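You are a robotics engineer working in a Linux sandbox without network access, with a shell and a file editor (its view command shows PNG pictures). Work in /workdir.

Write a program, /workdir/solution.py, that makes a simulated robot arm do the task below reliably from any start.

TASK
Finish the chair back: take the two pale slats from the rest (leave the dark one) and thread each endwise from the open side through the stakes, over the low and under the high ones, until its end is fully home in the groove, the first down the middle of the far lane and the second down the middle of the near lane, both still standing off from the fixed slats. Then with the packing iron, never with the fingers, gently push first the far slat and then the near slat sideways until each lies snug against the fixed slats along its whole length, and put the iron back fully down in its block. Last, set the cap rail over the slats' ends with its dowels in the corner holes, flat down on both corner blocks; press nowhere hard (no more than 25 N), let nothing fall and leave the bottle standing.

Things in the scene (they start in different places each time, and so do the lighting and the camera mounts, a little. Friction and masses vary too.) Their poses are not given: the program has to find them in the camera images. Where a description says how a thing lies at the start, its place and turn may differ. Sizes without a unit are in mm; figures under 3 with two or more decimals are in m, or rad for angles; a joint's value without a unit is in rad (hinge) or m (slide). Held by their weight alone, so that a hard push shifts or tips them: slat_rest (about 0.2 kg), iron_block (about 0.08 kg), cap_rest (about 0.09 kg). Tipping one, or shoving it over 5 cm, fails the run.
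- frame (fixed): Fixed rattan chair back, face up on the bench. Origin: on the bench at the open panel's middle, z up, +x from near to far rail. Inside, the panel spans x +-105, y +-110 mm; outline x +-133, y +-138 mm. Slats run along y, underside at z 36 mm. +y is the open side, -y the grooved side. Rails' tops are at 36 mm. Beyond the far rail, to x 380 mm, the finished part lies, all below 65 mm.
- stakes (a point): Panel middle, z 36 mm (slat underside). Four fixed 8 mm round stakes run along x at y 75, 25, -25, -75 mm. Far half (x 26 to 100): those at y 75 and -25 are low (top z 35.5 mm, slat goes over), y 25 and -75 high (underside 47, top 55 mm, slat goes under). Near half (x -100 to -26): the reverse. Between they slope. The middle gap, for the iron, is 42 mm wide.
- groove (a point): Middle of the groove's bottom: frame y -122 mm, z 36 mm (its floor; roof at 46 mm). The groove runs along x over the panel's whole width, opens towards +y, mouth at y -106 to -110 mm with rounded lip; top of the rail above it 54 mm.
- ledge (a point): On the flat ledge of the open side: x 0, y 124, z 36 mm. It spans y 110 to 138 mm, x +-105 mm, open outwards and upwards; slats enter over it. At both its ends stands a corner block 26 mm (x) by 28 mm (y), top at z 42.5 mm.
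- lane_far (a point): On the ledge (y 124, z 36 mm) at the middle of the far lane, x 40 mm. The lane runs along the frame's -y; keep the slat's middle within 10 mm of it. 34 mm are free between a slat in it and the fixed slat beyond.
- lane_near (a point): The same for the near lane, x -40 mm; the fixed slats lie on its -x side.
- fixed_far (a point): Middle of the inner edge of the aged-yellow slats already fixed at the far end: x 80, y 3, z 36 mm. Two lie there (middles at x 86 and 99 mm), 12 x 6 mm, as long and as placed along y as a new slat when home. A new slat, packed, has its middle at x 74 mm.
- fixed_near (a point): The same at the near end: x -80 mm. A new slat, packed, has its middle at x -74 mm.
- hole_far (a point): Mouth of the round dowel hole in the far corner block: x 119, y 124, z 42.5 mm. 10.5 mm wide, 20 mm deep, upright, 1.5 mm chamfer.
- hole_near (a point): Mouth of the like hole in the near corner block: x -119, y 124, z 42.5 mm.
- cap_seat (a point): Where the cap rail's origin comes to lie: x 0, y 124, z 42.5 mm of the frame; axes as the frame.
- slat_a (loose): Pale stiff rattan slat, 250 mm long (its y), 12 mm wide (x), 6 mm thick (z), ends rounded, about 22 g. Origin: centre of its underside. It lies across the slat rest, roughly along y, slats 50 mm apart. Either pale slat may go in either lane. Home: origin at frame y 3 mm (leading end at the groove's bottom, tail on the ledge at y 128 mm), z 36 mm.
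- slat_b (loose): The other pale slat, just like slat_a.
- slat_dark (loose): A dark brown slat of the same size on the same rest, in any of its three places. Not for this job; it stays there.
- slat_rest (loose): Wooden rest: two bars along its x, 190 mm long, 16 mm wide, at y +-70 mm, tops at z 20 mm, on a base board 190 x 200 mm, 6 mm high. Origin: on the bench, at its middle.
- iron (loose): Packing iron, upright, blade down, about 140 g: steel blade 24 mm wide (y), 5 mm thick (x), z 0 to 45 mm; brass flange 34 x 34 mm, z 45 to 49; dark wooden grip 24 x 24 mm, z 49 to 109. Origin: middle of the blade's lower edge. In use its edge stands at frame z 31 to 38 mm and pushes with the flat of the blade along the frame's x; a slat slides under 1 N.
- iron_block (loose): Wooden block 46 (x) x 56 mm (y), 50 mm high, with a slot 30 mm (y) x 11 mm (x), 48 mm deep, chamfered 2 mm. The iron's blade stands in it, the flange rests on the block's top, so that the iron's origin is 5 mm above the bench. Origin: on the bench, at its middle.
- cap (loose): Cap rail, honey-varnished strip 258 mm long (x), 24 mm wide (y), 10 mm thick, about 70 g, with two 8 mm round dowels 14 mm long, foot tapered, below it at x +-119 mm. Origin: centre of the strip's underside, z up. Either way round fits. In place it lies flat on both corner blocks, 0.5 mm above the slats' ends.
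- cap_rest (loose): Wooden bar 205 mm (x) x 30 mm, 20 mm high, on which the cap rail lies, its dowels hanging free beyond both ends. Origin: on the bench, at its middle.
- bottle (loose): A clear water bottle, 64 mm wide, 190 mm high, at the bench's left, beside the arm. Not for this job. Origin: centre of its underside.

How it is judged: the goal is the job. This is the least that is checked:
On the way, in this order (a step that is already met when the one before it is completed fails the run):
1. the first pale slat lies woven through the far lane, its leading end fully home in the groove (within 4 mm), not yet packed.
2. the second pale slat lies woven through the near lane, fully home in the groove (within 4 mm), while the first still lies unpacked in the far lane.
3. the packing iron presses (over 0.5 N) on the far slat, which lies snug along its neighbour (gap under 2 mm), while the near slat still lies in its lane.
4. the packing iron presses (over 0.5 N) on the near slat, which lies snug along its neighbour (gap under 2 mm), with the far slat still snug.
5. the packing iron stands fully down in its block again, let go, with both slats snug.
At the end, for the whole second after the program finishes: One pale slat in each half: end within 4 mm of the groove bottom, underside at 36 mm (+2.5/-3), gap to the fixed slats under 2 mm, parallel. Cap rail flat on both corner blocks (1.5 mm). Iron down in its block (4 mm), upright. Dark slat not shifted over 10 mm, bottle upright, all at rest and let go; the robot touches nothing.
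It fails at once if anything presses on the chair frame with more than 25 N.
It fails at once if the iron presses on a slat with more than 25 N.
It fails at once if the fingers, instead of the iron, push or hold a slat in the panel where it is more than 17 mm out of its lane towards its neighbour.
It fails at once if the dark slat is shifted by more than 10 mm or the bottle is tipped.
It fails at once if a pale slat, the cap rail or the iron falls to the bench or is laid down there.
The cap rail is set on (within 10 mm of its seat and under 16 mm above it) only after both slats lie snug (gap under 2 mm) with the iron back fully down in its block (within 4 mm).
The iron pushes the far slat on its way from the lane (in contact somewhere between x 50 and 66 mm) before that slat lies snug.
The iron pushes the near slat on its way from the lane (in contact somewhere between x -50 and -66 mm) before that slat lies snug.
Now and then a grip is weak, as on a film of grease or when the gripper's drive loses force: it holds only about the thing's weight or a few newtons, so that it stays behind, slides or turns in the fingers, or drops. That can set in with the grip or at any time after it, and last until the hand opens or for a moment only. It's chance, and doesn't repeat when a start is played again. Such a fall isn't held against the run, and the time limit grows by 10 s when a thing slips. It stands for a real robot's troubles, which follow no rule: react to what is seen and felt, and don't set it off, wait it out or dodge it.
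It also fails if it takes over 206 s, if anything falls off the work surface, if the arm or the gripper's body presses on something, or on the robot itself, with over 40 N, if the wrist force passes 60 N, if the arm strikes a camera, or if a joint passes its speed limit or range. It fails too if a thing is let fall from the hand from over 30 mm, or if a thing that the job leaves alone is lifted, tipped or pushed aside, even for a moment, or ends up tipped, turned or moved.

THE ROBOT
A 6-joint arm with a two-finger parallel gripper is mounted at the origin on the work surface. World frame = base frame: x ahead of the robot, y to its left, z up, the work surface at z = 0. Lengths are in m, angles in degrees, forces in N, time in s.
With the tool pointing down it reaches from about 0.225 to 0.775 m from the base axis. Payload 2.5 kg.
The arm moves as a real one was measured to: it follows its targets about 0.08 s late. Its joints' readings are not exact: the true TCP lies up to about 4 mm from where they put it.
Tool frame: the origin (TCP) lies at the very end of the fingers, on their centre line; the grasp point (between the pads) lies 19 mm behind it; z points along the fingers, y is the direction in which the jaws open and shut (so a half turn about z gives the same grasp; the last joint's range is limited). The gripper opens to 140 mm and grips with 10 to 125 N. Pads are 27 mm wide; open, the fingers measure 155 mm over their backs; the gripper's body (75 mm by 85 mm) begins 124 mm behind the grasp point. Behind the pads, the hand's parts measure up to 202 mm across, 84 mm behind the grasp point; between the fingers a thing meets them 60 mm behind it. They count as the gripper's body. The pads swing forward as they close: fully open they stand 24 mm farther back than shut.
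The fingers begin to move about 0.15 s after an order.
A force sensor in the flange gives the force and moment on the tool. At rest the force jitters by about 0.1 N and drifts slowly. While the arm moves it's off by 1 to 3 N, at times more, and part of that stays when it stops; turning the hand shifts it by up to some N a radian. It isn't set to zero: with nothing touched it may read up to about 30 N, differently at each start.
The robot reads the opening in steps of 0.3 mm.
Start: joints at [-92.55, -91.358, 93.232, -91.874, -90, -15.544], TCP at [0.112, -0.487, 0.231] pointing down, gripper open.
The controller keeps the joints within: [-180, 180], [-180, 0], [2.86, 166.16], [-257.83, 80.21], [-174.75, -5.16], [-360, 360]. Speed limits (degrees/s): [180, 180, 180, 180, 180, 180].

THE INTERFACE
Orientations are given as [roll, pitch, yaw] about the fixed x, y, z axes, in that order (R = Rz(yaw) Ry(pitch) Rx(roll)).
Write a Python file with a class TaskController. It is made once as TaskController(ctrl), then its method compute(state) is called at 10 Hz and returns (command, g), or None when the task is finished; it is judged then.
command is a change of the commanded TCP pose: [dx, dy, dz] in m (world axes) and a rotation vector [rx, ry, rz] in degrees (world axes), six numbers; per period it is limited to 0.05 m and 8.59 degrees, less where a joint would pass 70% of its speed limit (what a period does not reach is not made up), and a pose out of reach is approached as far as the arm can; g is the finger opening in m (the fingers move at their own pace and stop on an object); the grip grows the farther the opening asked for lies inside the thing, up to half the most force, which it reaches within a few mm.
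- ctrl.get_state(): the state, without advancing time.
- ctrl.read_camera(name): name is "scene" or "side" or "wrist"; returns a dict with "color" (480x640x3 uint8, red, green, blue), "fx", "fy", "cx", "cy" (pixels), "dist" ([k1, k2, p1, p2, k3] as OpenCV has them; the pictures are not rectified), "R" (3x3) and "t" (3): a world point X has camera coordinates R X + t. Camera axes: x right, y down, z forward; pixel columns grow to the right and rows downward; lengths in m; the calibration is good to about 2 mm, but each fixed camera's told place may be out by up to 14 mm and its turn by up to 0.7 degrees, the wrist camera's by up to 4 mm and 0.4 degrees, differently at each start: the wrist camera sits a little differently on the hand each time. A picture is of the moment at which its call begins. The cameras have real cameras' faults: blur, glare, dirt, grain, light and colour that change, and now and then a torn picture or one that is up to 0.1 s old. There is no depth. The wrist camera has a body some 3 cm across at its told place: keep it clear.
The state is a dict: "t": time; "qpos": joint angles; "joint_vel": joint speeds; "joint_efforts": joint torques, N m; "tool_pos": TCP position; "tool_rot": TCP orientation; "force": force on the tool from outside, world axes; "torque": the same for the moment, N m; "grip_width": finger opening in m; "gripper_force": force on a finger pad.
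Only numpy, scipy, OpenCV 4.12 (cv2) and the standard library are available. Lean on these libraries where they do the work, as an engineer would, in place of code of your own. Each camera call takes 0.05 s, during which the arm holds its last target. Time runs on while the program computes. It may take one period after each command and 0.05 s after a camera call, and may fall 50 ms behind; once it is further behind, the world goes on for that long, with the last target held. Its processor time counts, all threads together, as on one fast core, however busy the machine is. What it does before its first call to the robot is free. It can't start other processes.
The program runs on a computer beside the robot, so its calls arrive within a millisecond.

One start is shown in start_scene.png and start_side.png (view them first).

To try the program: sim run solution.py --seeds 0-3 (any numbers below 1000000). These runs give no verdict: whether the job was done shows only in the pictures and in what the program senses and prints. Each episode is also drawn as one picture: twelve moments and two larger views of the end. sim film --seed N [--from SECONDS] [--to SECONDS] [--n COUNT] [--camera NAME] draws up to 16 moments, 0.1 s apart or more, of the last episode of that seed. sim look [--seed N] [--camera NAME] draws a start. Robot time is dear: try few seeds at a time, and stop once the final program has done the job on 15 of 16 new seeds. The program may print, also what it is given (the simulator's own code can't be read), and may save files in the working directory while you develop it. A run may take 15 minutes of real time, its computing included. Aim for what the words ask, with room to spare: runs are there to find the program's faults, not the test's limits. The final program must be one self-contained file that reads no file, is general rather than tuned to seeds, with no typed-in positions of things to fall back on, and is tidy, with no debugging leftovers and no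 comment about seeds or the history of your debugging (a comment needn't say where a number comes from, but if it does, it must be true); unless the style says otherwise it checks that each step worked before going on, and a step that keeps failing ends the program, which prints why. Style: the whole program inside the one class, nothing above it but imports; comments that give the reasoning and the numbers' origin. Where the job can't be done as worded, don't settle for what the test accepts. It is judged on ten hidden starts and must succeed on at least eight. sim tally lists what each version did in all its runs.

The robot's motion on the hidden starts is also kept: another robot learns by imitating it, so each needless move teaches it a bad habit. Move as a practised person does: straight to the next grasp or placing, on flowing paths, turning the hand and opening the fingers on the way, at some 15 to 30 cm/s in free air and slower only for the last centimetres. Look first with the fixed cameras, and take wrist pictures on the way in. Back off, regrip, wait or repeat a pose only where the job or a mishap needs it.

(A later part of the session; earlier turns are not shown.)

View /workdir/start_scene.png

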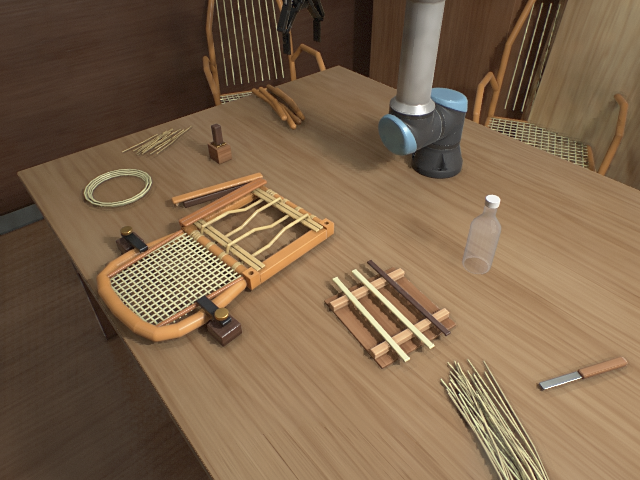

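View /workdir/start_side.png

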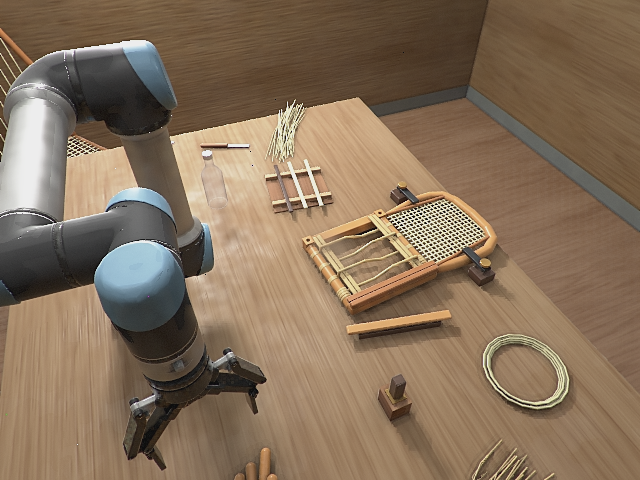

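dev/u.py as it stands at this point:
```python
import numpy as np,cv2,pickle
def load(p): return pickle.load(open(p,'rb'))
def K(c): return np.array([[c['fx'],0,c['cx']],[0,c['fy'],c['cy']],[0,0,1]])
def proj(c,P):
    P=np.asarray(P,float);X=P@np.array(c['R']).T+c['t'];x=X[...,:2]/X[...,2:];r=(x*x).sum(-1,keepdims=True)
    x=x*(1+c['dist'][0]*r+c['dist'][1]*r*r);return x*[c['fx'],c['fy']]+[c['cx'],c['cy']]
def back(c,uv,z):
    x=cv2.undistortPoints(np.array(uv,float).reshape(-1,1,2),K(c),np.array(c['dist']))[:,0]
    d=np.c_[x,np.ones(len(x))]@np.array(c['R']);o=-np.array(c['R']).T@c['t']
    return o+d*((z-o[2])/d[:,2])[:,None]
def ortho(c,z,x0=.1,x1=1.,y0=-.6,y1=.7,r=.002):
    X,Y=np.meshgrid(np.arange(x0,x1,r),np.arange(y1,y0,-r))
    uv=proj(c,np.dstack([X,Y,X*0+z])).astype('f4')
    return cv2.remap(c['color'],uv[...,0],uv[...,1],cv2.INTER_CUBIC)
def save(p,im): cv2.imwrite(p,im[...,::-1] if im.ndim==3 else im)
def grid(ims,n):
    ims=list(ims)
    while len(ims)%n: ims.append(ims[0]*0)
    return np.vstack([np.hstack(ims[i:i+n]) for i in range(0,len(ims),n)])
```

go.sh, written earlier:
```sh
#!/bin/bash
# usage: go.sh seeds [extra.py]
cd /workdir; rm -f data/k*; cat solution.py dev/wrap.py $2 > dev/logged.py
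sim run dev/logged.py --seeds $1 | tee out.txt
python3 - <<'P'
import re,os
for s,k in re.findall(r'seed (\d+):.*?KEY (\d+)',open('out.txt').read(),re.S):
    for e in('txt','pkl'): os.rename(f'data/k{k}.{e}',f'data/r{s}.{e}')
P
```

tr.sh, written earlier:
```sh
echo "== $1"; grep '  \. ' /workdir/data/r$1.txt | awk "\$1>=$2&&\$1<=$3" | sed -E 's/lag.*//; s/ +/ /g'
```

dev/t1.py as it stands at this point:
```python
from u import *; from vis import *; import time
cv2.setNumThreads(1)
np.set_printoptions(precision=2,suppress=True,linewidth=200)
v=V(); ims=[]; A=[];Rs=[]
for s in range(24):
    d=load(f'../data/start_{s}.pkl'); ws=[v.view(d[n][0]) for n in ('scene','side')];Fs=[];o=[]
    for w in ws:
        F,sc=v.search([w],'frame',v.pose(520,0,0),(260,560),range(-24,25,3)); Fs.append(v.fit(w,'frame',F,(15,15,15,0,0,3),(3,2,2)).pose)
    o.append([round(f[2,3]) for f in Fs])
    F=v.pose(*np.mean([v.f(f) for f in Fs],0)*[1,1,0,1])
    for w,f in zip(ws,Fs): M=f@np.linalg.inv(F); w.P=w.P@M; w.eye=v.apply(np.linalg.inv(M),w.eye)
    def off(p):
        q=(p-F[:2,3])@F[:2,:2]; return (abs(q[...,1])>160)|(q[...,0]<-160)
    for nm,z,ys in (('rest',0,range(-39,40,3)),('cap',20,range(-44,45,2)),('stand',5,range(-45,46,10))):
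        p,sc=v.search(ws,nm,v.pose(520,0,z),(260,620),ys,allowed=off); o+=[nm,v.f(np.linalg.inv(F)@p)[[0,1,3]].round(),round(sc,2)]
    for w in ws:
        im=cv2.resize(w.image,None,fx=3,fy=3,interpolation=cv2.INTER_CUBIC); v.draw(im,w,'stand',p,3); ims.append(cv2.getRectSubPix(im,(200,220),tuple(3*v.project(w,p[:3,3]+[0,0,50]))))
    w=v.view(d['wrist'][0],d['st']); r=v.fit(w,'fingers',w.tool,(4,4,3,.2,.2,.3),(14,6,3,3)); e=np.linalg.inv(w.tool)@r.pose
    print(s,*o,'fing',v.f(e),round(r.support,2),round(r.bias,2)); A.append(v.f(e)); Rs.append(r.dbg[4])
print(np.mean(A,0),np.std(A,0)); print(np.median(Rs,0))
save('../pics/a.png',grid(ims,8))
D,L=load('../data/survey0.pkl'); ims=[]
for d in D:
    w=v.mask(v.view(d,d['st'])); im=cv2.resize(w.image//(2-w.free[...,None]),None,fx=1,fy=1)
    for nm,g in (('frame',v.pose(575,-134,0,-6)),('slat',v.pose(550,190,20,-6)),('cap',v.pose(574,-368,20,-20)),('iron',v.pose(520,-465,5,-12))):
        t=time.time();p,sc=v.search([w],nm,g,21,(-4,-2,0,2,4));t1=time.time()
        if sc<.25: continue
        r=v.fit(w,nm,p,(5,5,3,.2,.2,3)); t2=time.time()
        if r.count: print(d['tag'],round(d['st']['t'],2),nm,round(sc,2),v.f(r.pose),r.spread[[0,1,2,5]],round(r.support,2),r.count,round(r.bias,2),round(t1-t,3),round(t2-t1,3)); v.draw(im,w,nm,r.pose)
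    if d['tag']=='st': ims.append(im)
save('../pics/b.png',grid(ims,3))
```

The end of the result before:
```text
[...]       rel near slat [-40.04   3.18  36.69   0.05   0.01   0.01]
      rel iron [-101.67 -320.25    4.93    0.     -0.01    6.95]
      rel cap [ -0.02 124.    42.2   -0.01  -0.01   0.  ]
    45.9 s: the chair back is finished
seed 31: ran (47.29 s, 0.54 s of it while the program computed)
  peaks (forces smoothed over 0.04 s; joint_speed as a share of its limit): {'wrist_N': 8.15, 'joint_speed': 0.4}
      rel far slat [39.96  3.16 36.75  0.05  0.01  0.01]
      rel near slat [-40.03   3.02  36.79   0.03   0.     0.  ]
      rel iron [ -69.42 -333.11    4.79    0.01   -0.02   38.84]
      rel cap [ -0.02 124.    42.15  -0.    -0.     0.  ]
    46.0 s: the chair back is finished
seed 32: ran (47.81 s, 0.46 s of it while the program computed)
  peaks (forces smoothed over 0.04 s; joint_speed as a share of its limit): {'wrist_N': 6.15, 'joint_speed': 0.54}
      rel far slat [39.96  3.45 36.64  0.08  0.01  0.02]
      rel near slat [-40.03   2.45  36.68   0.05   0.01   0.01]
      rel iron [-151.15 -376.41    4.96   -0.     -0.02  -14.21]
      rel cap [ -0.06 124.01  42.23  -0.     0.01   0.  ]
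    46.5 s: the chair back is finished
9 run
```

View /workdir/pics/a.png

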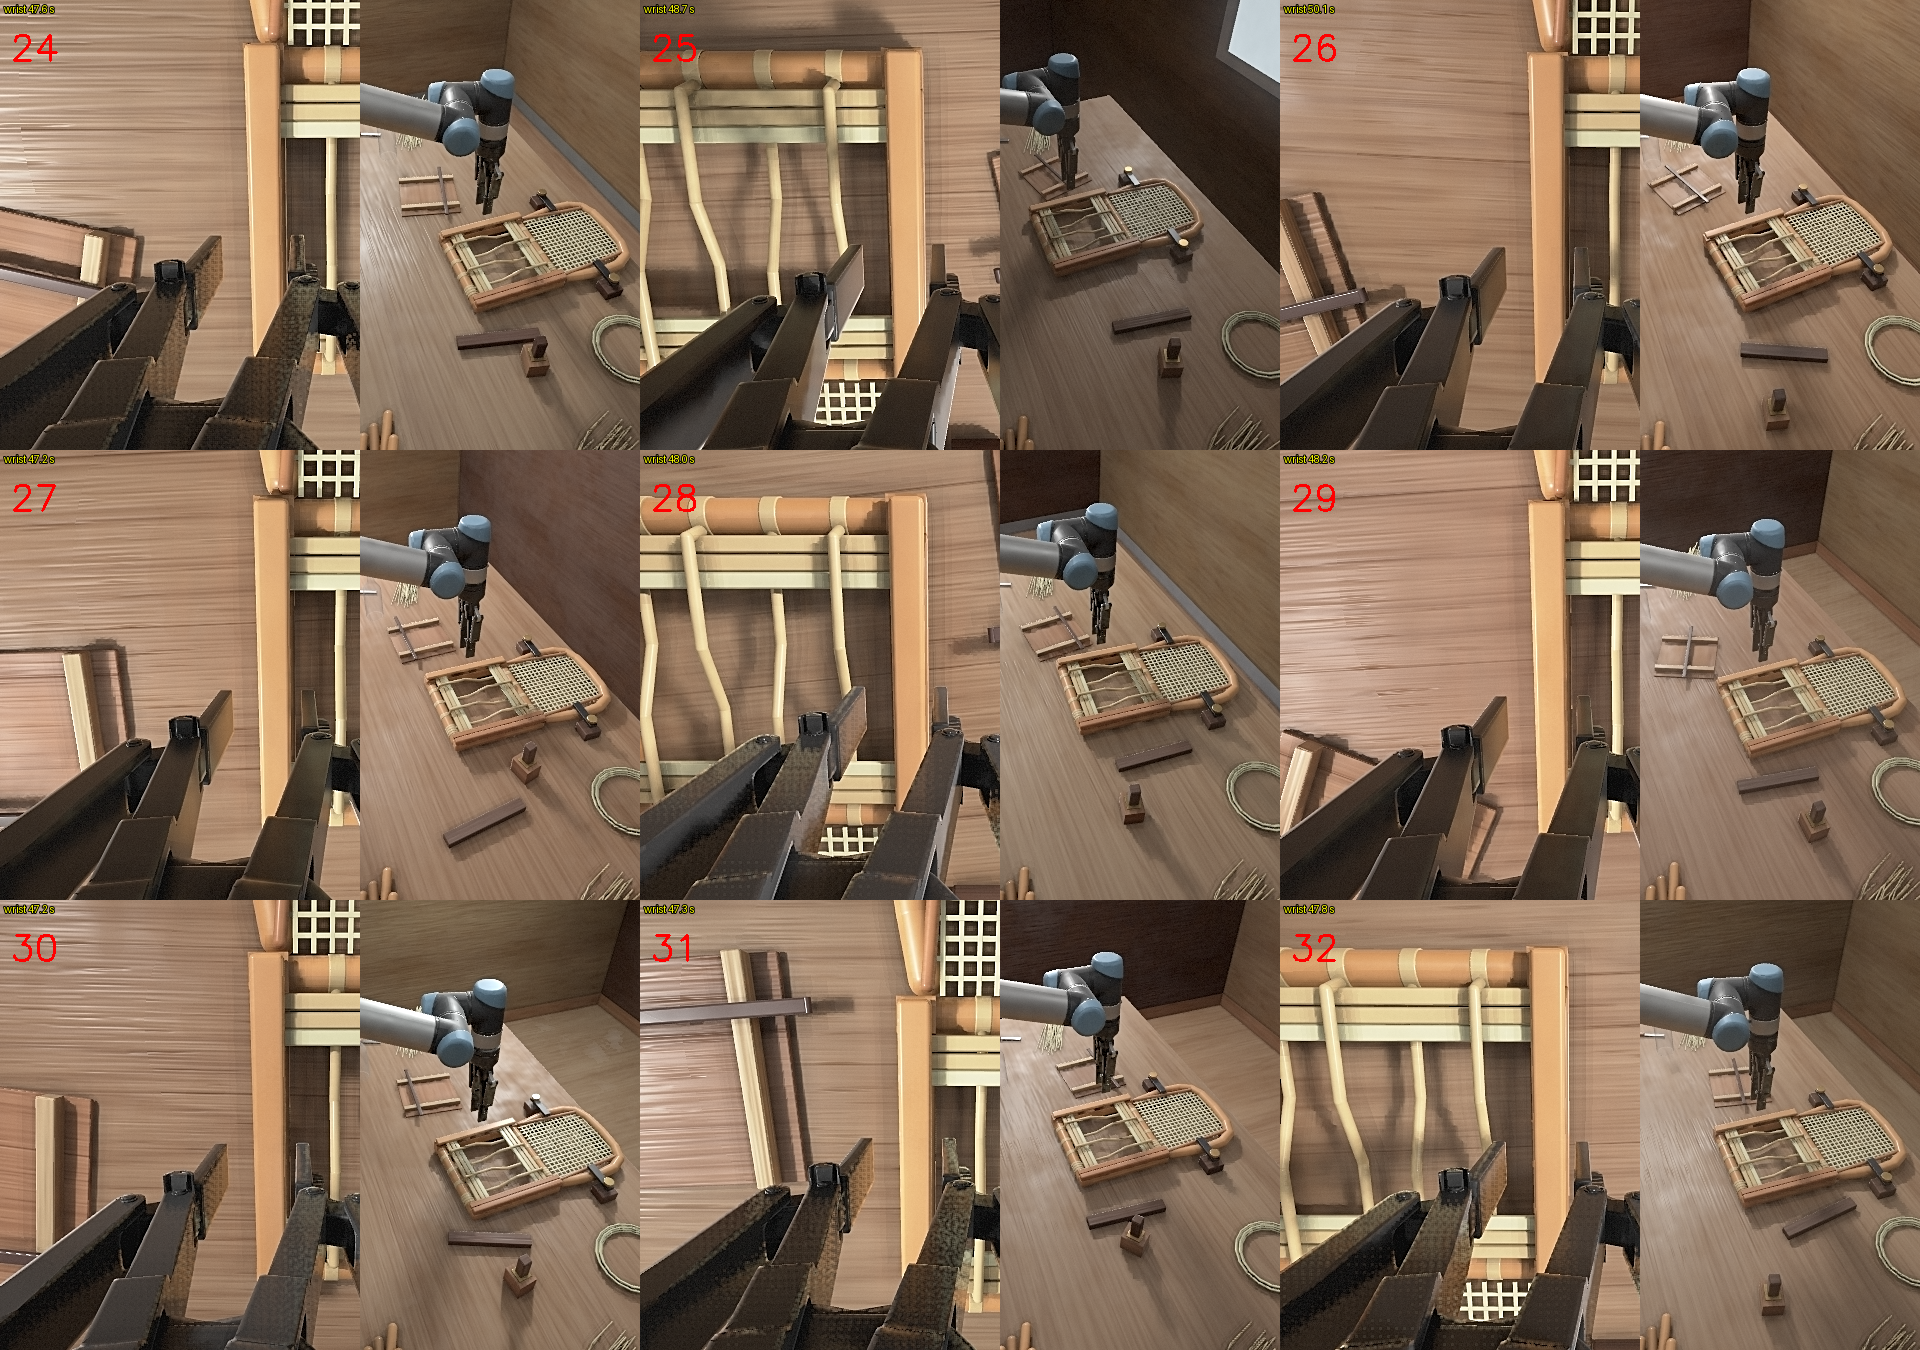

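```bash
cd /workdir/dev; grep -E "obs" ../data/r26.txt | awk '$1>38' | cut -c1-140; bash tr.sh 26 45.6 48 | awk 'NR%2'; grep -h inhand ../data/r{24..32}.txt | awk '{print $3}' | sort -n | sed -n '1,3p;$p'; grep -h "touch" ../data/r{24..32}.txt | grep -v '  \. ' | grep -E "\[ ?-?6[0-9]\.[0-9]+ +-?0" | sed -E 's/.*\[ *//' | awk '{printf $1" "}'; echo; grep -c "obs iron ok" ../data/r{24..32}.txt;  grep -c "obs iron BAD" ../data/r{24..32}.txt
cat > f1.py <<'E'
def _c(p,s):
    if p[2]>80:
        s.held.hold=s.matrix([0,0,20,(6,-6)[s.key%2],0,0])@s.pose(z=-12)@s.held.hold; return True
TaskController.FAULTS=[('far slat',lambda p,s:p[2]>40,11.85,3),('near slat',lambda p,s:p[1]<(200,60)[s.key%2],(13,11.7)[0],99),('iron',_c,23.3,3),('cap',lambda p,s:p[2]>85 and p[1]>-120,23.5,99),('cap',lambda p,s:True,24.5,99)]
E
cat > f2.py <<'E'
def _run(s):
    s.sent=s.told; s.survey(); s.calibrate_mount(); s.halt(); s.unpacked=[]
    share=(.05,.2,.4,.7,1)[s.key%5]
    s.opening,s.watching=60,('iron',)
    yield from s.move(s.at('iron',z=150)); yield from s.take('iron',s.pose(z=66),24,58); s.held.minded=False
    yield from s.move(s.at('iron',z=85),200); a=s.at('iron',z=85)()
    yield from s.move(s.at(s.nudged(a,share*s.difference(s.at('frame',10,0,88)(),a))))
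    s.opening=25; yield from s.wait(2); last=s.carried(); s.held=None; s.opening=120; V=[]
    over=s.pose(*last[:2,3],205,s.vector(s.hand)[5])
    for x,y in ((-40,20),(85,20),(22,130)):
        yield from s.move(s.at(over,x,y)); yield from s.wait(5); V.append(s.wrist_picture())
    _pk.dump((V,last,s.things),open(f'/workdir/data/fall{s.key}.pkl','wb'))
TaskController.run=_run
E
./go.sh 33-35 dev/f1.py| grep -v -E "KEY|printed|drawn|offsets"; ./go.sh 40-45 dev/f2.py | grep seed; python3 - <<'E'
from u import *; import glob
save('../pics/a.png',grid([load(f)[0][2].image[:400] for f in sorted(glob.glob('../data/fall*'))],3))
E
```

View /workdir/pics/a.png

```text
 40.79 obs cap ok  sup 0.95 n 37 shift [-6.35 -9.38 -0.35 -0.27 -0.52 -0.01] pose [ 508.56 -401.86   19.65  -25.15]
 41.14 obs cap ok  sup 0.97 n 36 shift [-0.8  -1.45  0.48  0.61  0.69 -0.59] pose [ 508.01 -402.41   20.48  -25.42]
 41.49 obs cap ok  sup 0.97 n 36 shift [-0.36 -0.88 -2.97  0.23 -0.21 -0.06] pose [ 508.02 -403.27   17.02  -25.43]
 42.54 obs cap ok  sup 0.84 n 27 shift [ 0.43  0.13 -0.28  0.64 -0.32 -0.3 ] pose [ 508.72 -402.85   19.71  -25.74]
 43.99 obs frame BAD sup 0.74 n 14 shift [ 1.37  0.69  0.43 -0.35 -1.86  0.08] pose [ 592.73 -127.47    0.53    2.63]
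 44.34 obs frame ok  sup 0.62 n 20 shift [ 1.29  1.98  0.16  0.72 -1.57  0.1 ] pose [ 592.64 -126.19    0.27    2.64]
 44.69 obs frame ok  sup 0.77 n 23 shift [ 1.75  1.28  0.   -0.15 -2.15  0.2 ] pose [ 593.06 -127.03    0.11    2.74]
 45.04 obs frame BAD sup 0.50 n 25 shift [-1.76  1.91  2.27  0.87  2.15  0.26] pose [ 589.25 -126.58    2.37    2.8 ]
 45.39 obs frame ok  sup 0.76 n 32 shift [-1.15  0.43  1.28 -0.22  1.9   0.08] pose [ 589.86 -128.06    1.38    2.59]
== 26
 45.74 . fit_cap:221 [ -0.2 124. 68.5 -0. -0. 90. ] F [ 8.9 -4.7 -10.3] w 20.2 g 58.1
 45.94 . fit_cap:221 [ -0.2 123.9 61.7 -0. -0. 90. ] F [ 9.2 -5. -10. ] w 20.2 g 58.1
 46.14 . fit_cap:221 [ -0.1 123.9 59.6 -0. -0. 90. ] F [ 9.1 -5. -9.9] w 20.2 g 58.1
 46.34 . fit_cap:221 [ -0.1 123.9 58. -0. -0. 90. ] F [ 9.2 -4.6 -9.9] w 20.2 g 58.1
 46.54 . fit_cap:221 [ -0.2 124. 56.5 -0. 0. 90. ] F [ 8.8 -5. -9.2] w 20.2 g 58.1
 46.74 . fit_cap:221 [ -0.3 123.7 54.3 -0. 0. 90. ] F [ 6.7 -6.6 -7.2] w 20.2 g 58.3
 46.94 . touch:468 [ -0.6 123.7 50.6 0. 0. 90. ] F [ 6.5 -6.9 -8. ] w 20.2 g 58.2
 47.14 . touch:468 [ -0.6 123.7 47.6 0. 0. 90. ] F [ 5.9 -7. -8.2] w 20.2 g 58.2
 47.34 . touch:468 [ -0.6 123.7 46.2 0. 0. 90. ] F [ 6. -7. -8.1] w 20.2 g 58.2
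 47.54 . touch:468 [ -0.6 123.7 45.4 0. 0. 90. ] F [ 5.6 -6.8 -7.6] w 20.2 g 58.2
 47.74 . touch:468 [ -0.6 123.6 44.7 0. 0. 90. ] F [ 4.7 -7. -7. ] w 20.2 g 58.3
 47.94 . touch:468 [ -0.7 123.6 44.4 0. 0.1 90. ] F [ 5.1 -6.2 -5.2] w 20.2 g 58.5
-4.7
-4.6
-4.5
6.4
66.33 -65.78 65.03 -66.75 66.27 -65.91 67.2 -64.61 67.21 -64.58 66.53 -65.3 65.21 -66.59 65.19 -66.78 67.02 -65.12 
../data/r24.txt:4
../data/r25.txt:5
../data/r26.txt:5
../data/r27.txt:4
../data/r28.txt:5
../data/r29.txt:5
../data/r30.txt:4
../data/r31.txt:6
../data/r32.txt:4
../data/r24.txt:0
../data/r25.txt:1
../data/r26.txt:1
../data/r27.txt:0
../data/r28.txt:1
../data/r29.txt:0
../data/r30.txt:0
../data/r31.txt:0
../data/r32.txt:2
seed 33: ran (107.55 s, 1.95 s of it while the program computed)
  peaks (forces smoothed over 0.04 s; joint_speed as a share of its limit): {'wrist_N': 47.38, 'joint_speed': 0.33}
    7.1 INJECT far slat 11.85 3 [ 17.44 308.35  45.69   0.02  -0.02   3.6 ]
    7.4 s: the grip on the far slat gave way
      rel far slat [ 11.35 320.57  21.23   0.02  -0.02   4.54]
    16.4 s: the grip on the far slat gave way
      rel far slat [  9.78 320.46  20.59   0.01   0.01   4.77]
      rel far slat [39.97  3.91 36.76  0.05  0.01  0.01]
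    31.5 INJECT near slat 13 99 [-40.17  51.17  38.16   0.02  -0.03   0.01]
    31.7 s: the grip on the near slat gave way
      rel near slat [-40.02  35.52  36.73   0.     0.     0.  ]
      rel near slat [-40.04   3.06  36.76   0.04   0.01   0.01]
    51.0 INJECT iron 23.3 3 [ -82.76 -331.35   90.13   -6.05   -0.01   15.22]
    51.2 s: the grip on the iron gave way
      rel iron [ -87.4  -347.82   13.59   -0.32   -0.08   16.04]
    61.6 s: the grip on the iron gave way
      rel iron [ -88.78 -340.6     4.8    -0.02   -0.01   13.22]
    69.2 s: the grip on the iron gave way
      rel iron [ -88.34 -340.61    1.91   -0.03   -0.02   11.99]
      rel iron [ -88.03 -340.08    4.79   -0.02   -0.03   11.04]
    88.2 INJECT cap 24.5 99 [  27.72 -236.36   19.89   -0.06   -0.01    0.67]
    88.5 s: the grip on the cap gave way
      rel cap [  27.73 -236.27   17.95   -0.05   -0.01    0.67]
    94.7 INJECT cap 23.5 99 [  19.07 -116.11   91.98   -0.06   -0.02    0.19]
    94.8 s: the grip on the cap gave way
      rel cap [  27.83 -235.34   19.36   -0.09   -0.01    0.3 ]
      rel cap [ -0.08 123.96  41.76  -0.     0.01   0.  ]
    106.2 s: the chair back is finished
seed 34: ran (98.34 s, 2.04 s of it while the program computed)
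  peaks (forces smoothed over 0.04 s; joint_speed as a share of its limit): {'wrist_N': 46.09, 'joint_speed': 0.48}
    7.2 INJECT far slat 11.85 3 [-67.38 350.89  45.93   0.01  -0.03   0.39]
    7.4 s: the grip on the far slat gave way
      rel far slat [-78.11 359.65  21.17   0.01  -0.02   0.4 ]
      rel far slat [39.96  2.75 36.59  0.08  0.01  0.02]
    30.3 INJECT near slat 13 99 [-40.18  50.94  38.16  -0.01  -0.02   0.02]
    30.5 s: the grip on the near slat gave way
      rel near slat [-40.01  35.34  36.74   0.     0.     0.  ]
      rel near slat [-40.05   2.72  36.58   0.08   0.01   0.02]
    50.1 INJECT iron 23.3 3 [-168.44 -316.57   90.28   -6.04   -0.05  -24.43]
    50.3 s: the grip on the iron gave way
      rel iron [-176.91 -331.8    13.32   -0.18   -0.18  -25.67]
    60.0 s: the grip on the iron gave way
      rel iron [-172.93 -327.94    1.95   -0.02   -0.03  -27.78]
      rel iron [-172.35 -327.91    4.81   -0.02   -0.04  -26.96]
    79.1 INJECT cap 24.5 99 [ -24.83 -217.4    19.92   -0.05   -0.01    1.14]
    79.3 s: the grip on the cap gave way
      rel cap [ -24.84 -217.38   17.97   -0.04   -0.01    1.14]
    85.5 INJECT cap 23.5 99 [-15.64 -93.52  91.91  -0.03  -0.01   0.62]
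    85.7 s: the grip on the cap gave way
      rel cap [ -25.09 -216.23   19.29   -0.07   -0.01    0.95]
      rel cap [ -0.04 124.01  42.29  -0.     0.     0.  ]
    97.0 s: the chair back is finished
seed 35: ran (98.9 s, 2.35 s of it while the program computed)
  peaks (forces smoothed over 0.04 s; joint_speed as a share of its limit): {'wrist_N': 34.68, 'joint_speed': 0.46}
    7.0 INJECT far slat 11.85 3 [  6.32 309.14  45.61   0.02  -0.01 -15.66]
    7.2 s: the grip on the far slat gave way
      rel far slat [ -2.79 322.95  21.09   0.    -0.01 -19.97]
      rel far slat [39.98  2.48 36.67  0.05  0.01  0.01]
    27.1 INJECT near slat 13 99 [-40.02 199.77  38.25   0.01   0.01   0.  ]
    27.4 s: the grip on the near slat gave way
      rel near slat [-40.02 105.27  36.7    0.     0.    -0.  ]
      rel near slat [ 16.11 312.66  21.4   -0.01   0.02 -17.49]
      rel near slat [-40.05   1.88  36.57   0.07   0.01   0.01]
    56.4 INJECT iron 23.3 3 [-221.24 -233.83   90.17    5.97   -0.04  -15.08]
    56.6 s: the grip on the iron gave way
      rel iron [-233.52 -248.33   12.76   -0.23   -0.12  -15.83]
      rel iron [-233.05 -252.38    4.89    0.02   -0.03  -15.48]
    79.1 INJECT cap 24.5 99 [ -22.71 -280.67   19.95   -0.03   -0.      5.44]
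    79.3 s: the grip on the cap gave way
      rel cap [ -22.72 -280.66   18.     -0.03   -0.      5.44]
    85.7 INJECT cap 23.5 99 [-12.85 -99.13  91.47  -0.02  -0.04   2.89]
    86.0 s: the grip on the cap gave way
      rel cap [ -23.33 -279.7    19.41   -0.07   -0.01    5.21]
      rel cap [ -0.04 123.99  42.4   -0.     0.    -0.  ]
    97.6 s: the chair back is finished
3 run
seed 40: ran (9.92 s, 0.47 s of it while the program computed)
seed 41: ran (9.24 s, 0.49 s of it while the program computed)
seed 42: ran (11.02 s, 0.47 s of it while the program computed)
seed 43: ran (11.18 s, 0.53 s of it while the program computed)
seed 44: ran (9.74 s, 0.54 s of it while the program computed)
seed 45: ran (10.44 s, 0.49 s of it while the program computed)
seed 40 drawn, picture: /workdir/pics/film_67_40.png
seed 41 drawn, picture: /workdir/pics/film_67_41.png
seed 42 drawn, picture: /workdir/pics/film_67_42.png
seed 43 drawn, picture: /workdir/pics/film_67_43.png
seed 44 drawn, picture: /workdir/pics/film_67_44.png
seed 45 drawn, picture: /workdir/pics/film_67_45.png
```

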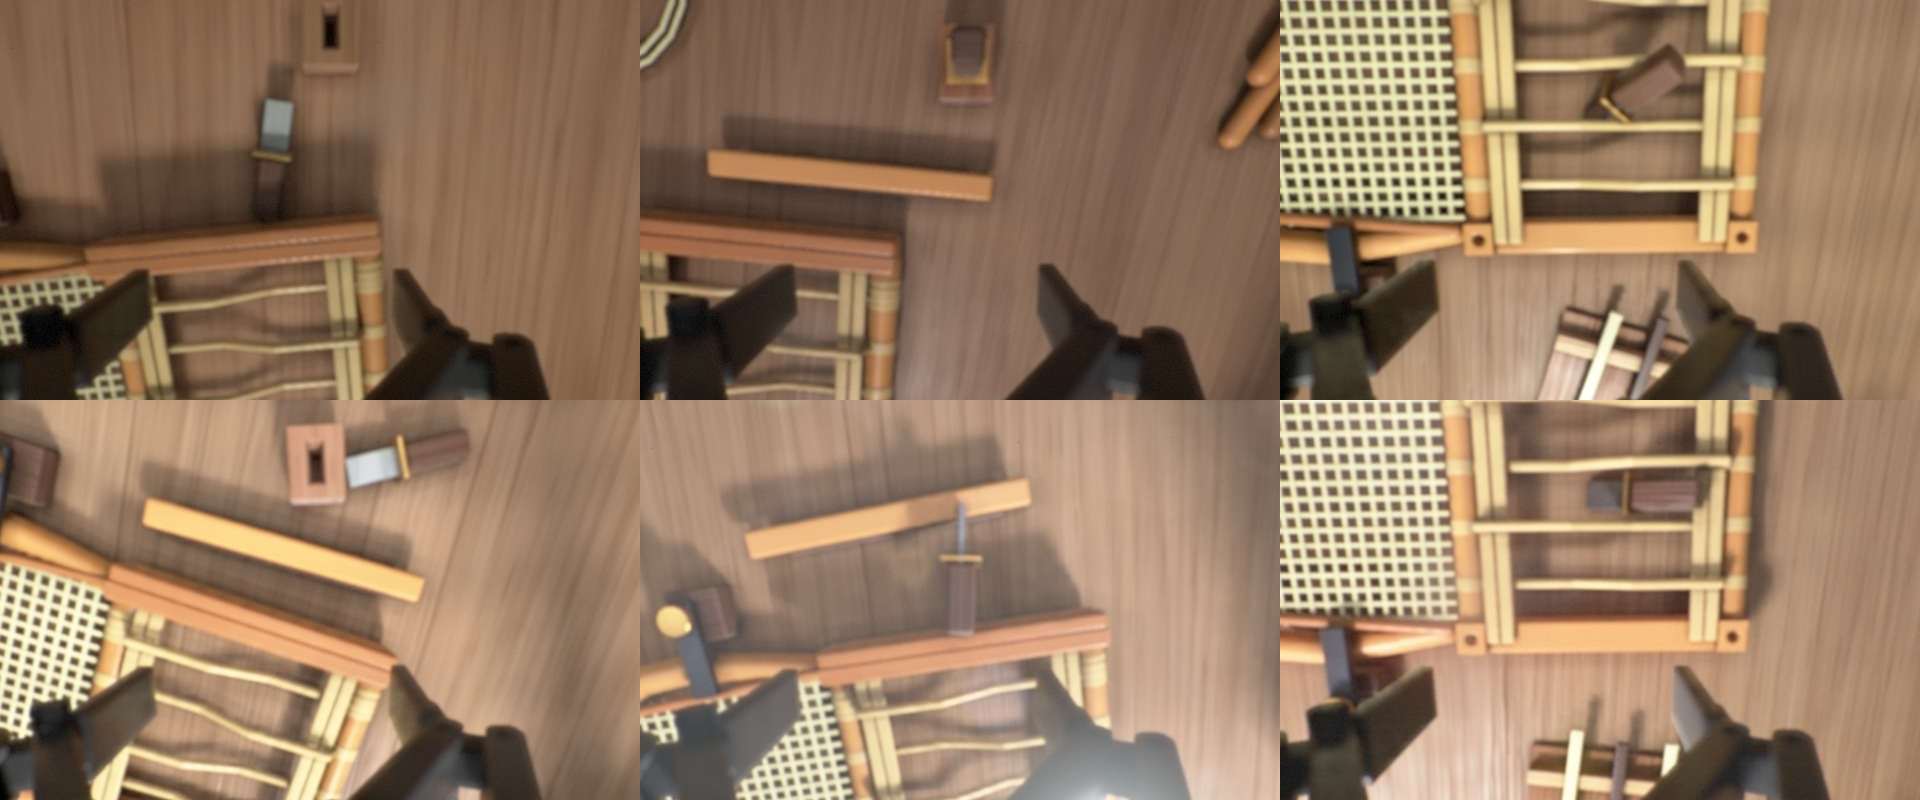

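```bash
cd /workdir/dev; cat > pk.py <<'E'
import sys,re,numpy as np
from scipy.ndimage import median_filter
for s in sys.argv[1:]:
    L=[l.rstrip() for l in open(f'/workdir/data/r{s}.txt') if '  . ' in l]
    F=np.array([[float(x) for x in re.search(r'F \[(.*?)\]',l).group(1).split()] for l in L]); d=np.linalg.norm(F-median_filter(F,(41,1)),axis=1)
    for l,x in zip(L,d):
        if x>11: print(s,round(x),re.sub(' +',' ',l))
E
python3 pk.py 33 34 35; bash tr.sh 33 15.9 16.7; bash tr.sh 33 60.3 61.9;bash tr.sh 33 68.4 69.5; bash tr.sh 34 59.4 60.2; bash tr.sh 34 54 56.6 | awk 'NR%2'; grep "obs iron" ../data/r33.txt | cut -c1-150 | tail -14
```

```text
33 20  55.15 . stow_iron:192 [ -92.4 -331.3 114.9 5.9 -0. 16. ] F [-1.5 0.7 37. ] w 22.9 g 46.4
33 12  55.25 . stow_iron:192 [ -92.3 -331.4 115. 5.8 -0.1 16. ] F [-0.9 1.7 28.8] w 22.9 g 45.5
33 23  58.25 . touch:468 [ -88.5 -344.7 72.2 5.9 -0. 16. ] F [-3.1 2.2 39.9] w 22.9 g 46.7
33 48  58.35 . touch:468 [ -88.1 -345.8 71.9 5.7 -0.1 16. ] F [-7. 4.6 64. ] w 22.9 g 48.9
33 27  58.45 . touch:468 [ -87.9 -346.4 72.3 5.5 -0.1 16. ] F [-4.3 2.7 43.3] w 22.9 g 46.7
34 19  54.19 . stow_iron:192 [-170. -316.1 114.9 5.9 -0.1 -25.7] F [-29.2 15.1 39.2] w 23.2 g 31.0
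34 11  54.29 . stow_iron:192 [-170. -316.2 114.9 5.9 -0.1 -25.7] F [-27.7 14.9 31.3] w 23.2 g 30.0
34 25  57.29 . touch:468 [-176.1 -328.7 72.1 5.9 -0.1 -25.7] F [-30.4 18.3 44.2] w 23.2 g 31.4
34 49  57.39 . touch:468 [-175.9 -329.3 71.6 5.8 -0.2 -25.7] F [-33.9 23.9 67.8] w 23.2 g 32.7
34 26  57.49 . touch:468 [-176. -329.5 71.6 5.8 -0.2 -25.7] F [-31.6 19.6 44.9] w 23.2 g 31.0
35 23  62.20 . touch:468 [-234.2 -249.1 72. -6.1 -0. -15.8] F [-15.2 6.9 18.8] w 22.9 g 46.2
35 34  62.30 . touch:468 [-234.2 -250.2 71.1 -6.3 -0.1 -15.8] F [-19.2 5.8 29.5] w 22.9 g 47.3
35 19  62.40 . touch:468 [-234.4 -250.8 71. -6.4 -0.1 -15.8] F [-16.4 4.1 15.2] w 22.9 g 46.2
== 33
 16.03 . touch:471 [ 1.5 420.2 20.8 0. -0. 4.8] F [ 0.9 0.8 18.6] w 23.9 g 0.0
 16.13 . touch:471 [ 1.5 420.2 20.8 0. -0. 4.8] F [ 1.3 0.8 18.9] w 14.0 g 0.0
 16.23 . touch:471 [ 1.5 420.2 20.9 0. -0. 4.8] F [ 0.6 0.4 20.1] w 9.9 g 27.2
 16.33 . weave:119 [ 1.5 420.2 20.9 0. -0. 4.8] F [ 1.2 0.9 19.1] w 9.9 g 27.1
 16.43 . weave:119 [ 1.3 420.2 21.4 0. 0. 4.8] F [ 1. 0.5 18.1] w 11.2 g 11.4
 16.53 . weave:119 [ 1.5 420.2 22.2 0. -0. 4.8] F [ 0.9 0.6 18.6] w 12.1 g 0.6
 16.63 . recover_slat:296 [ 1.4 420.2 21.5 0. 0. 4.8] F [ 1.3 0.7 18.5] w 12.1 g 0.6
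== 33
 60.30 . touch:471 [ -88.9 -340.4 72.4 -0. 0. 13.2] F [ 0.9 0.4 18.5] w 36.0 g 0.0
 60.40 . touch:471 [ -88.9 -340.4 71.3 -0. -0. 13.2] F [ 0.8 0.5 18.6] w 36.0 g 0.0
 60.55 . touch:471 [ -88.8 -340.5 70.9 -0. -0. 13.2] F [ 0.9 0.7 18.6] w 36.0 g 0.0
 60.65 . touch:471 [ -88.8 -340.5 70.9 -0. -0. 13.2] F [ 0.6 0.6 18.4] w 26.0 g 0.0
 60.75 . touch:471 [ -88.7 -340.6 71.1 -0. -0. 13.2] F [ 0.8 0.3 19.7] w 22.6 g 61.2
 60.85 . pack:147 [ -88.7 -340.6 71.1 -0. -0. 13.2] F [ 1. 0.4 20.2] w 22.6 g 61.4
 60.95 . pack:147 [ -88.9 -340.4 71.5 0. 0. 13.2] F [ 0.6 0.5 15.9] w 22.6 g 61.1
 61.05 . pack:147 [ -89. -340.3 75. 0. 0. 13.2] F [ 1. 0.3 15.7] w 22.6 g 61.0
 61.15 . pack:147 [ -89. -340.3 83.9 0.1 0. 13.2] F [ 0.2 0.2 15. ] w 22.6 g 61.0
 61.25 . pack:148 [ -88.9 -340.4 99.1 0. 0. 13.2] F [ 1.1 -0.1 15.7] w 22.6 g 61.0
 61.35 . pack:148 [ -88.4 -339.8 117.9 -0. 0. 13.2] F [ 1.2 0.3 15.7] w 22.6 g 61.0
 61.45 . pack:148 [ -87. -335.5 135.5 -0.1 -0. 13. ] F [ 1.4 -0.6 17.3] w 22.6 g 61.0
 61.55 . pack:148 [ -83.7 -324.5 147.9 -0.1 -0. 12.5] F [ 0.5 -0.2 17.3] w 22.6 g 57.3
 61.65 . pack:148 [ -78.2 -305.6 153.8 -0.1 -0. 11.8] F [ 0.6 -0.5 17.3] w 22.6 g 56.1
 61.75 . pack:148 [ -72.1 -284.9 155.6 -0. -0. 11.1] F [ 1.6 0.6 16.4] w 22.6 g 56.1
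 61.85 . pack:148 [ -68.7 -272.8 155.5 -0. -0. 10.7] F [ 1.3 1.7 16.2] w 22.6 g 56.1
== 33
 68.40 . touch:471 [ -88.4 -340.4 78.3 -0. -0. 12. ] F [ 1.4 0.2 18.1] w 36.0 g 0.0
 68.50 . touch:471 [ -88.4 -340.4 74.7 -0. -0. 12. ] F [ 1.3 0.2 18.4] w 36.0 g 0.0
 68.60 . touch:471 [ -88.4 -340.3 72.3 -0. -0. 12. ] F [ 1. 0.4 18.6] w 36.0 g 0.0
 68.70 . touch:471 [ -88.4 -340.3 71.2 -0. -0. 12. ] F [ 1.2 0.5 18.7] w 36.0 g 0.0
 68.85 . touch:471 [ -88.4 -340.4 70.9 -0. -0. 12. ] F [ 1.1 0.1 18.5] w 36.0 g 0.0
 68.95 . touch:471 [ -88.4 -340.4 70.9 -0. -0. 12. ] F [ 1.2 0.3 18.5] w 26.0 g 0.0
 69.05 . touch:471 [ -88.3 -340.5 71. -0. -0. 12. ] F [ 0.9 0.4 19.9] w 22.6 g 61.2
 69.15 . pack:147 [ -88.3 -340.5 71. -0. -0. 12. ] F [ 0.8 0.4 19.9] w 22.6 g 61.2
 69.25 . pack:147 [ -88.5 -340.3 71.5 0. -0. 12. ] F [ 1. 0.4 16. ] w 23.6 g 19.0
 69.35 . pack:147 [ -88.4 -340.4 73.7 -0. -0. 12. ] F [ 1.3 0. 17.6] w 23.9 g 6.7
 69.45 . pack:147 [ -88.4 -340.4 76.2 -0. -0. 12. ] F [ 1. 0.1 17.8] w 23.9 g 6.3
== 34
 59.44 . touch:471 [-172.4 -326.8 71.1 -0. -0. -27.8] F [-26.5 13.2 21.7] w 36.0 g 0.0
 59.59 . touch:471 [-172.4 -326.8 70.8 -0. -0. -27.8] F [-26.6 13. 21.8] w 36.0 g 0.0
 59.69 . touch:471 [-172.4 -326.9 70.8 -0. -0. -27.8] F [-26.5 12.8 21.9] w 26.0 g 0.0
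 59.79 . touch:471 [-172.3 -326.9 70.9 -0. -0. -27.8] F [-26.5 12.9 22.7] w 22.6 g 61.2
 59.89 . pack:147 [-172.4 -326.9 70.9 -0. -0. -27.8] F [-26.7 13.3 22.5] w 22.6 g 61.8
 59.99 . pack:147 [-172.5 -326.7 71.4 -0. 0. -27.8] F [-26.5 12.9 20.6] w 23.9 g 11.2
 60.09 . pack:147 [-172.4 -326.7 73.7 -0. -0. -27.8] F [-26.1 13.1 20.1] w 23.9 g 9.6
 60.19 . pack:147 [-172.4 -326.8 76.2 -0. -0. -27.8] F [-25.9 13.1 20.2] w 23.9 g 9.0
== 34
 54.19 . stow_iron:192 [-170. -316.1 114.9 5.9 -0.1 -25.7] F [-29.2 15.1 39.2] w 23.2 g 31.0
 54.39 . stow_iron:192 [-170.1 -316. 115.9 5.9 -0.1 -25.7] F [-25.9 13.3 19.9] w 23.2 g 29.1
 54.59 . stow_iron:195 [-170.1 -315.9 120.4 6. -0. -25.7] F [-25.9 13. 19.6] w 23.2 g 29.1
 54.79 . stow_iron:195 [-170.4 -316.5 124.2 6. -0. -25.7] F [-25.8 13.3 19.7] w 23.2 g 29.1
 54.99 . stow_iron:185 [-172.2 -320. 124.1 6. -0. -25.7] F [-25.8 13.3 20.1] w 23.2 g 29.1
 55.19 . stow_iron:185 [-174.8 -325.4 122.7 6. -0. -25.7] F [-25.5 13.5 20.1] w 23.2 g 29.1
 55.39 . stow_iron:185 [-176.1 -328.1 119.3 6. -0. -25.7] F [-25.5 13.2 20.1] w 23.2 g 29.1
 55.59 . stow_iron:185 [-176.2 -328.4 114.5 6. -0. -25.7] F [-26.2 13. 20.3] w 23.2 g 29.1
 55.79 . stow_iron:185 [-176.2 -328.4 109.4 6. -0. -25.7] F [-25.9 13.1 20.3] w 23.2 g 29.1
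 55.99 . stow_iron:185 [-176.2 -328.4 104.4 6. -0. -25.7] F [-25.7 12.8 20.3] w 23.2 g 29.1
 56.19 . stow_iron:185 [-176.2 -328.4 99.3 6. -0. -25.7] F [-25.9 13.5 20.4] w 23.2 g 29.1
 56.39 . stow_iron:185 [-176.2 -328.4 94.3 6. -0. -25.7] F [-25.4 13. 20.5] w 23.2 g 29.1
 56.59 . stow_iron:185 [-176.2 -328.4 89.2 6. -0. -25.7] F [-25.9 13.6 20.2] w 23.2 g 29.1
 49.05 obs iron ok  sup 0.89 n 33 shift [ 0.17  0.91 -4.88  0.45 -0.03  0.18] pose [ 447.57 -401.06    0.09   12.78]
 49.90 obs iron ok  sup 0.80 n 24 shift [ 0.54 -0.01 -4.87 -0.11 -0.69 -0.09] pose [ 448.03 -401.82    0.09   12.65]
 58.85 obs iron ok  sup 0.84 n 32 shift [ 1.38 -0.93 -0.55  0.07 -0.2  -2.9 ] pose [ 448.87 -402.62    4.41    9.83]
 59.20 obs iron ok  sup 0.95 n 35 shift [ 0.18  1.16 -5.34  0.91 -0.09  0.12] pose [ 448.77 -401.49   -0.39    9.94]
 59.55 obs iron ok  sup 0.89 n 33 shift [ 0.63 -0.17 -5.05  0.09 -0.44 -0.11] pose [ 449.26 -402.66   -0.11    9.82]
 60.40 obs iron ok  sup 0.78 n 25 shift [ 0.48  1.39 -5.87  1.25 -0.45 -0.03] pose [ 449.19 -401.35   -0.94    9.86]
 67.15 obs iron ok  sup 0.84 n 31 shift [ 0.73 -1.08 -5.11 -0.92 -0.21 -1.28] pose [ 449.5  -403.92   -0.19    8.62]
 67.50 obs iron ok  sup 0.89 n 33 shift [ 0.41  0.25 -4.75  0.29 -0.43 -0.03] pose [ 449.64 -402.58    0.16    8.59]
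 67.85 obs iron ok  sup 0.97 n 36 shift [ 0.61  1.09 -5.13  0.66 -0.49  0.05] pose [ 449.76 -401.81   -0.23    8.63]
 68.70 obs iron ok  sup 0.75 n 24 shift [ 1.   -0.15 -5.89 -0.02 -0.75 -0.13] pose [ 450.15 -402.85   -1.      8.54]
 71.65 obs iron ok  sup 0.89 n 33 shift [ 0.76  0.81 -6.15  0.19 -0.35 -0.74] pose [ 449.99 -402.     -1.27    7.93]
 72.00 obs iron ok  sup 1.00 n 37 shift [ 0.28  0.44 -5.36  0.52 -0.32 -0.13] pose [ 449.89 -401.85   -0.49    7.8 ]
 72.35 obs iron ok  sup 0.97 n 36 shift [ 0.36  0.5  -5.39  0.39 -0.3  -0.11] pose [ 449.88 -401.93   -0.53    7.69]
 73.20 obs iron ok  sup 0.74 n 23 shift [ 0.85  0.36 -5.39  0.34 -0.71 -0.14] pose [ 450.37 -402.06   -0.54    7.58]
```

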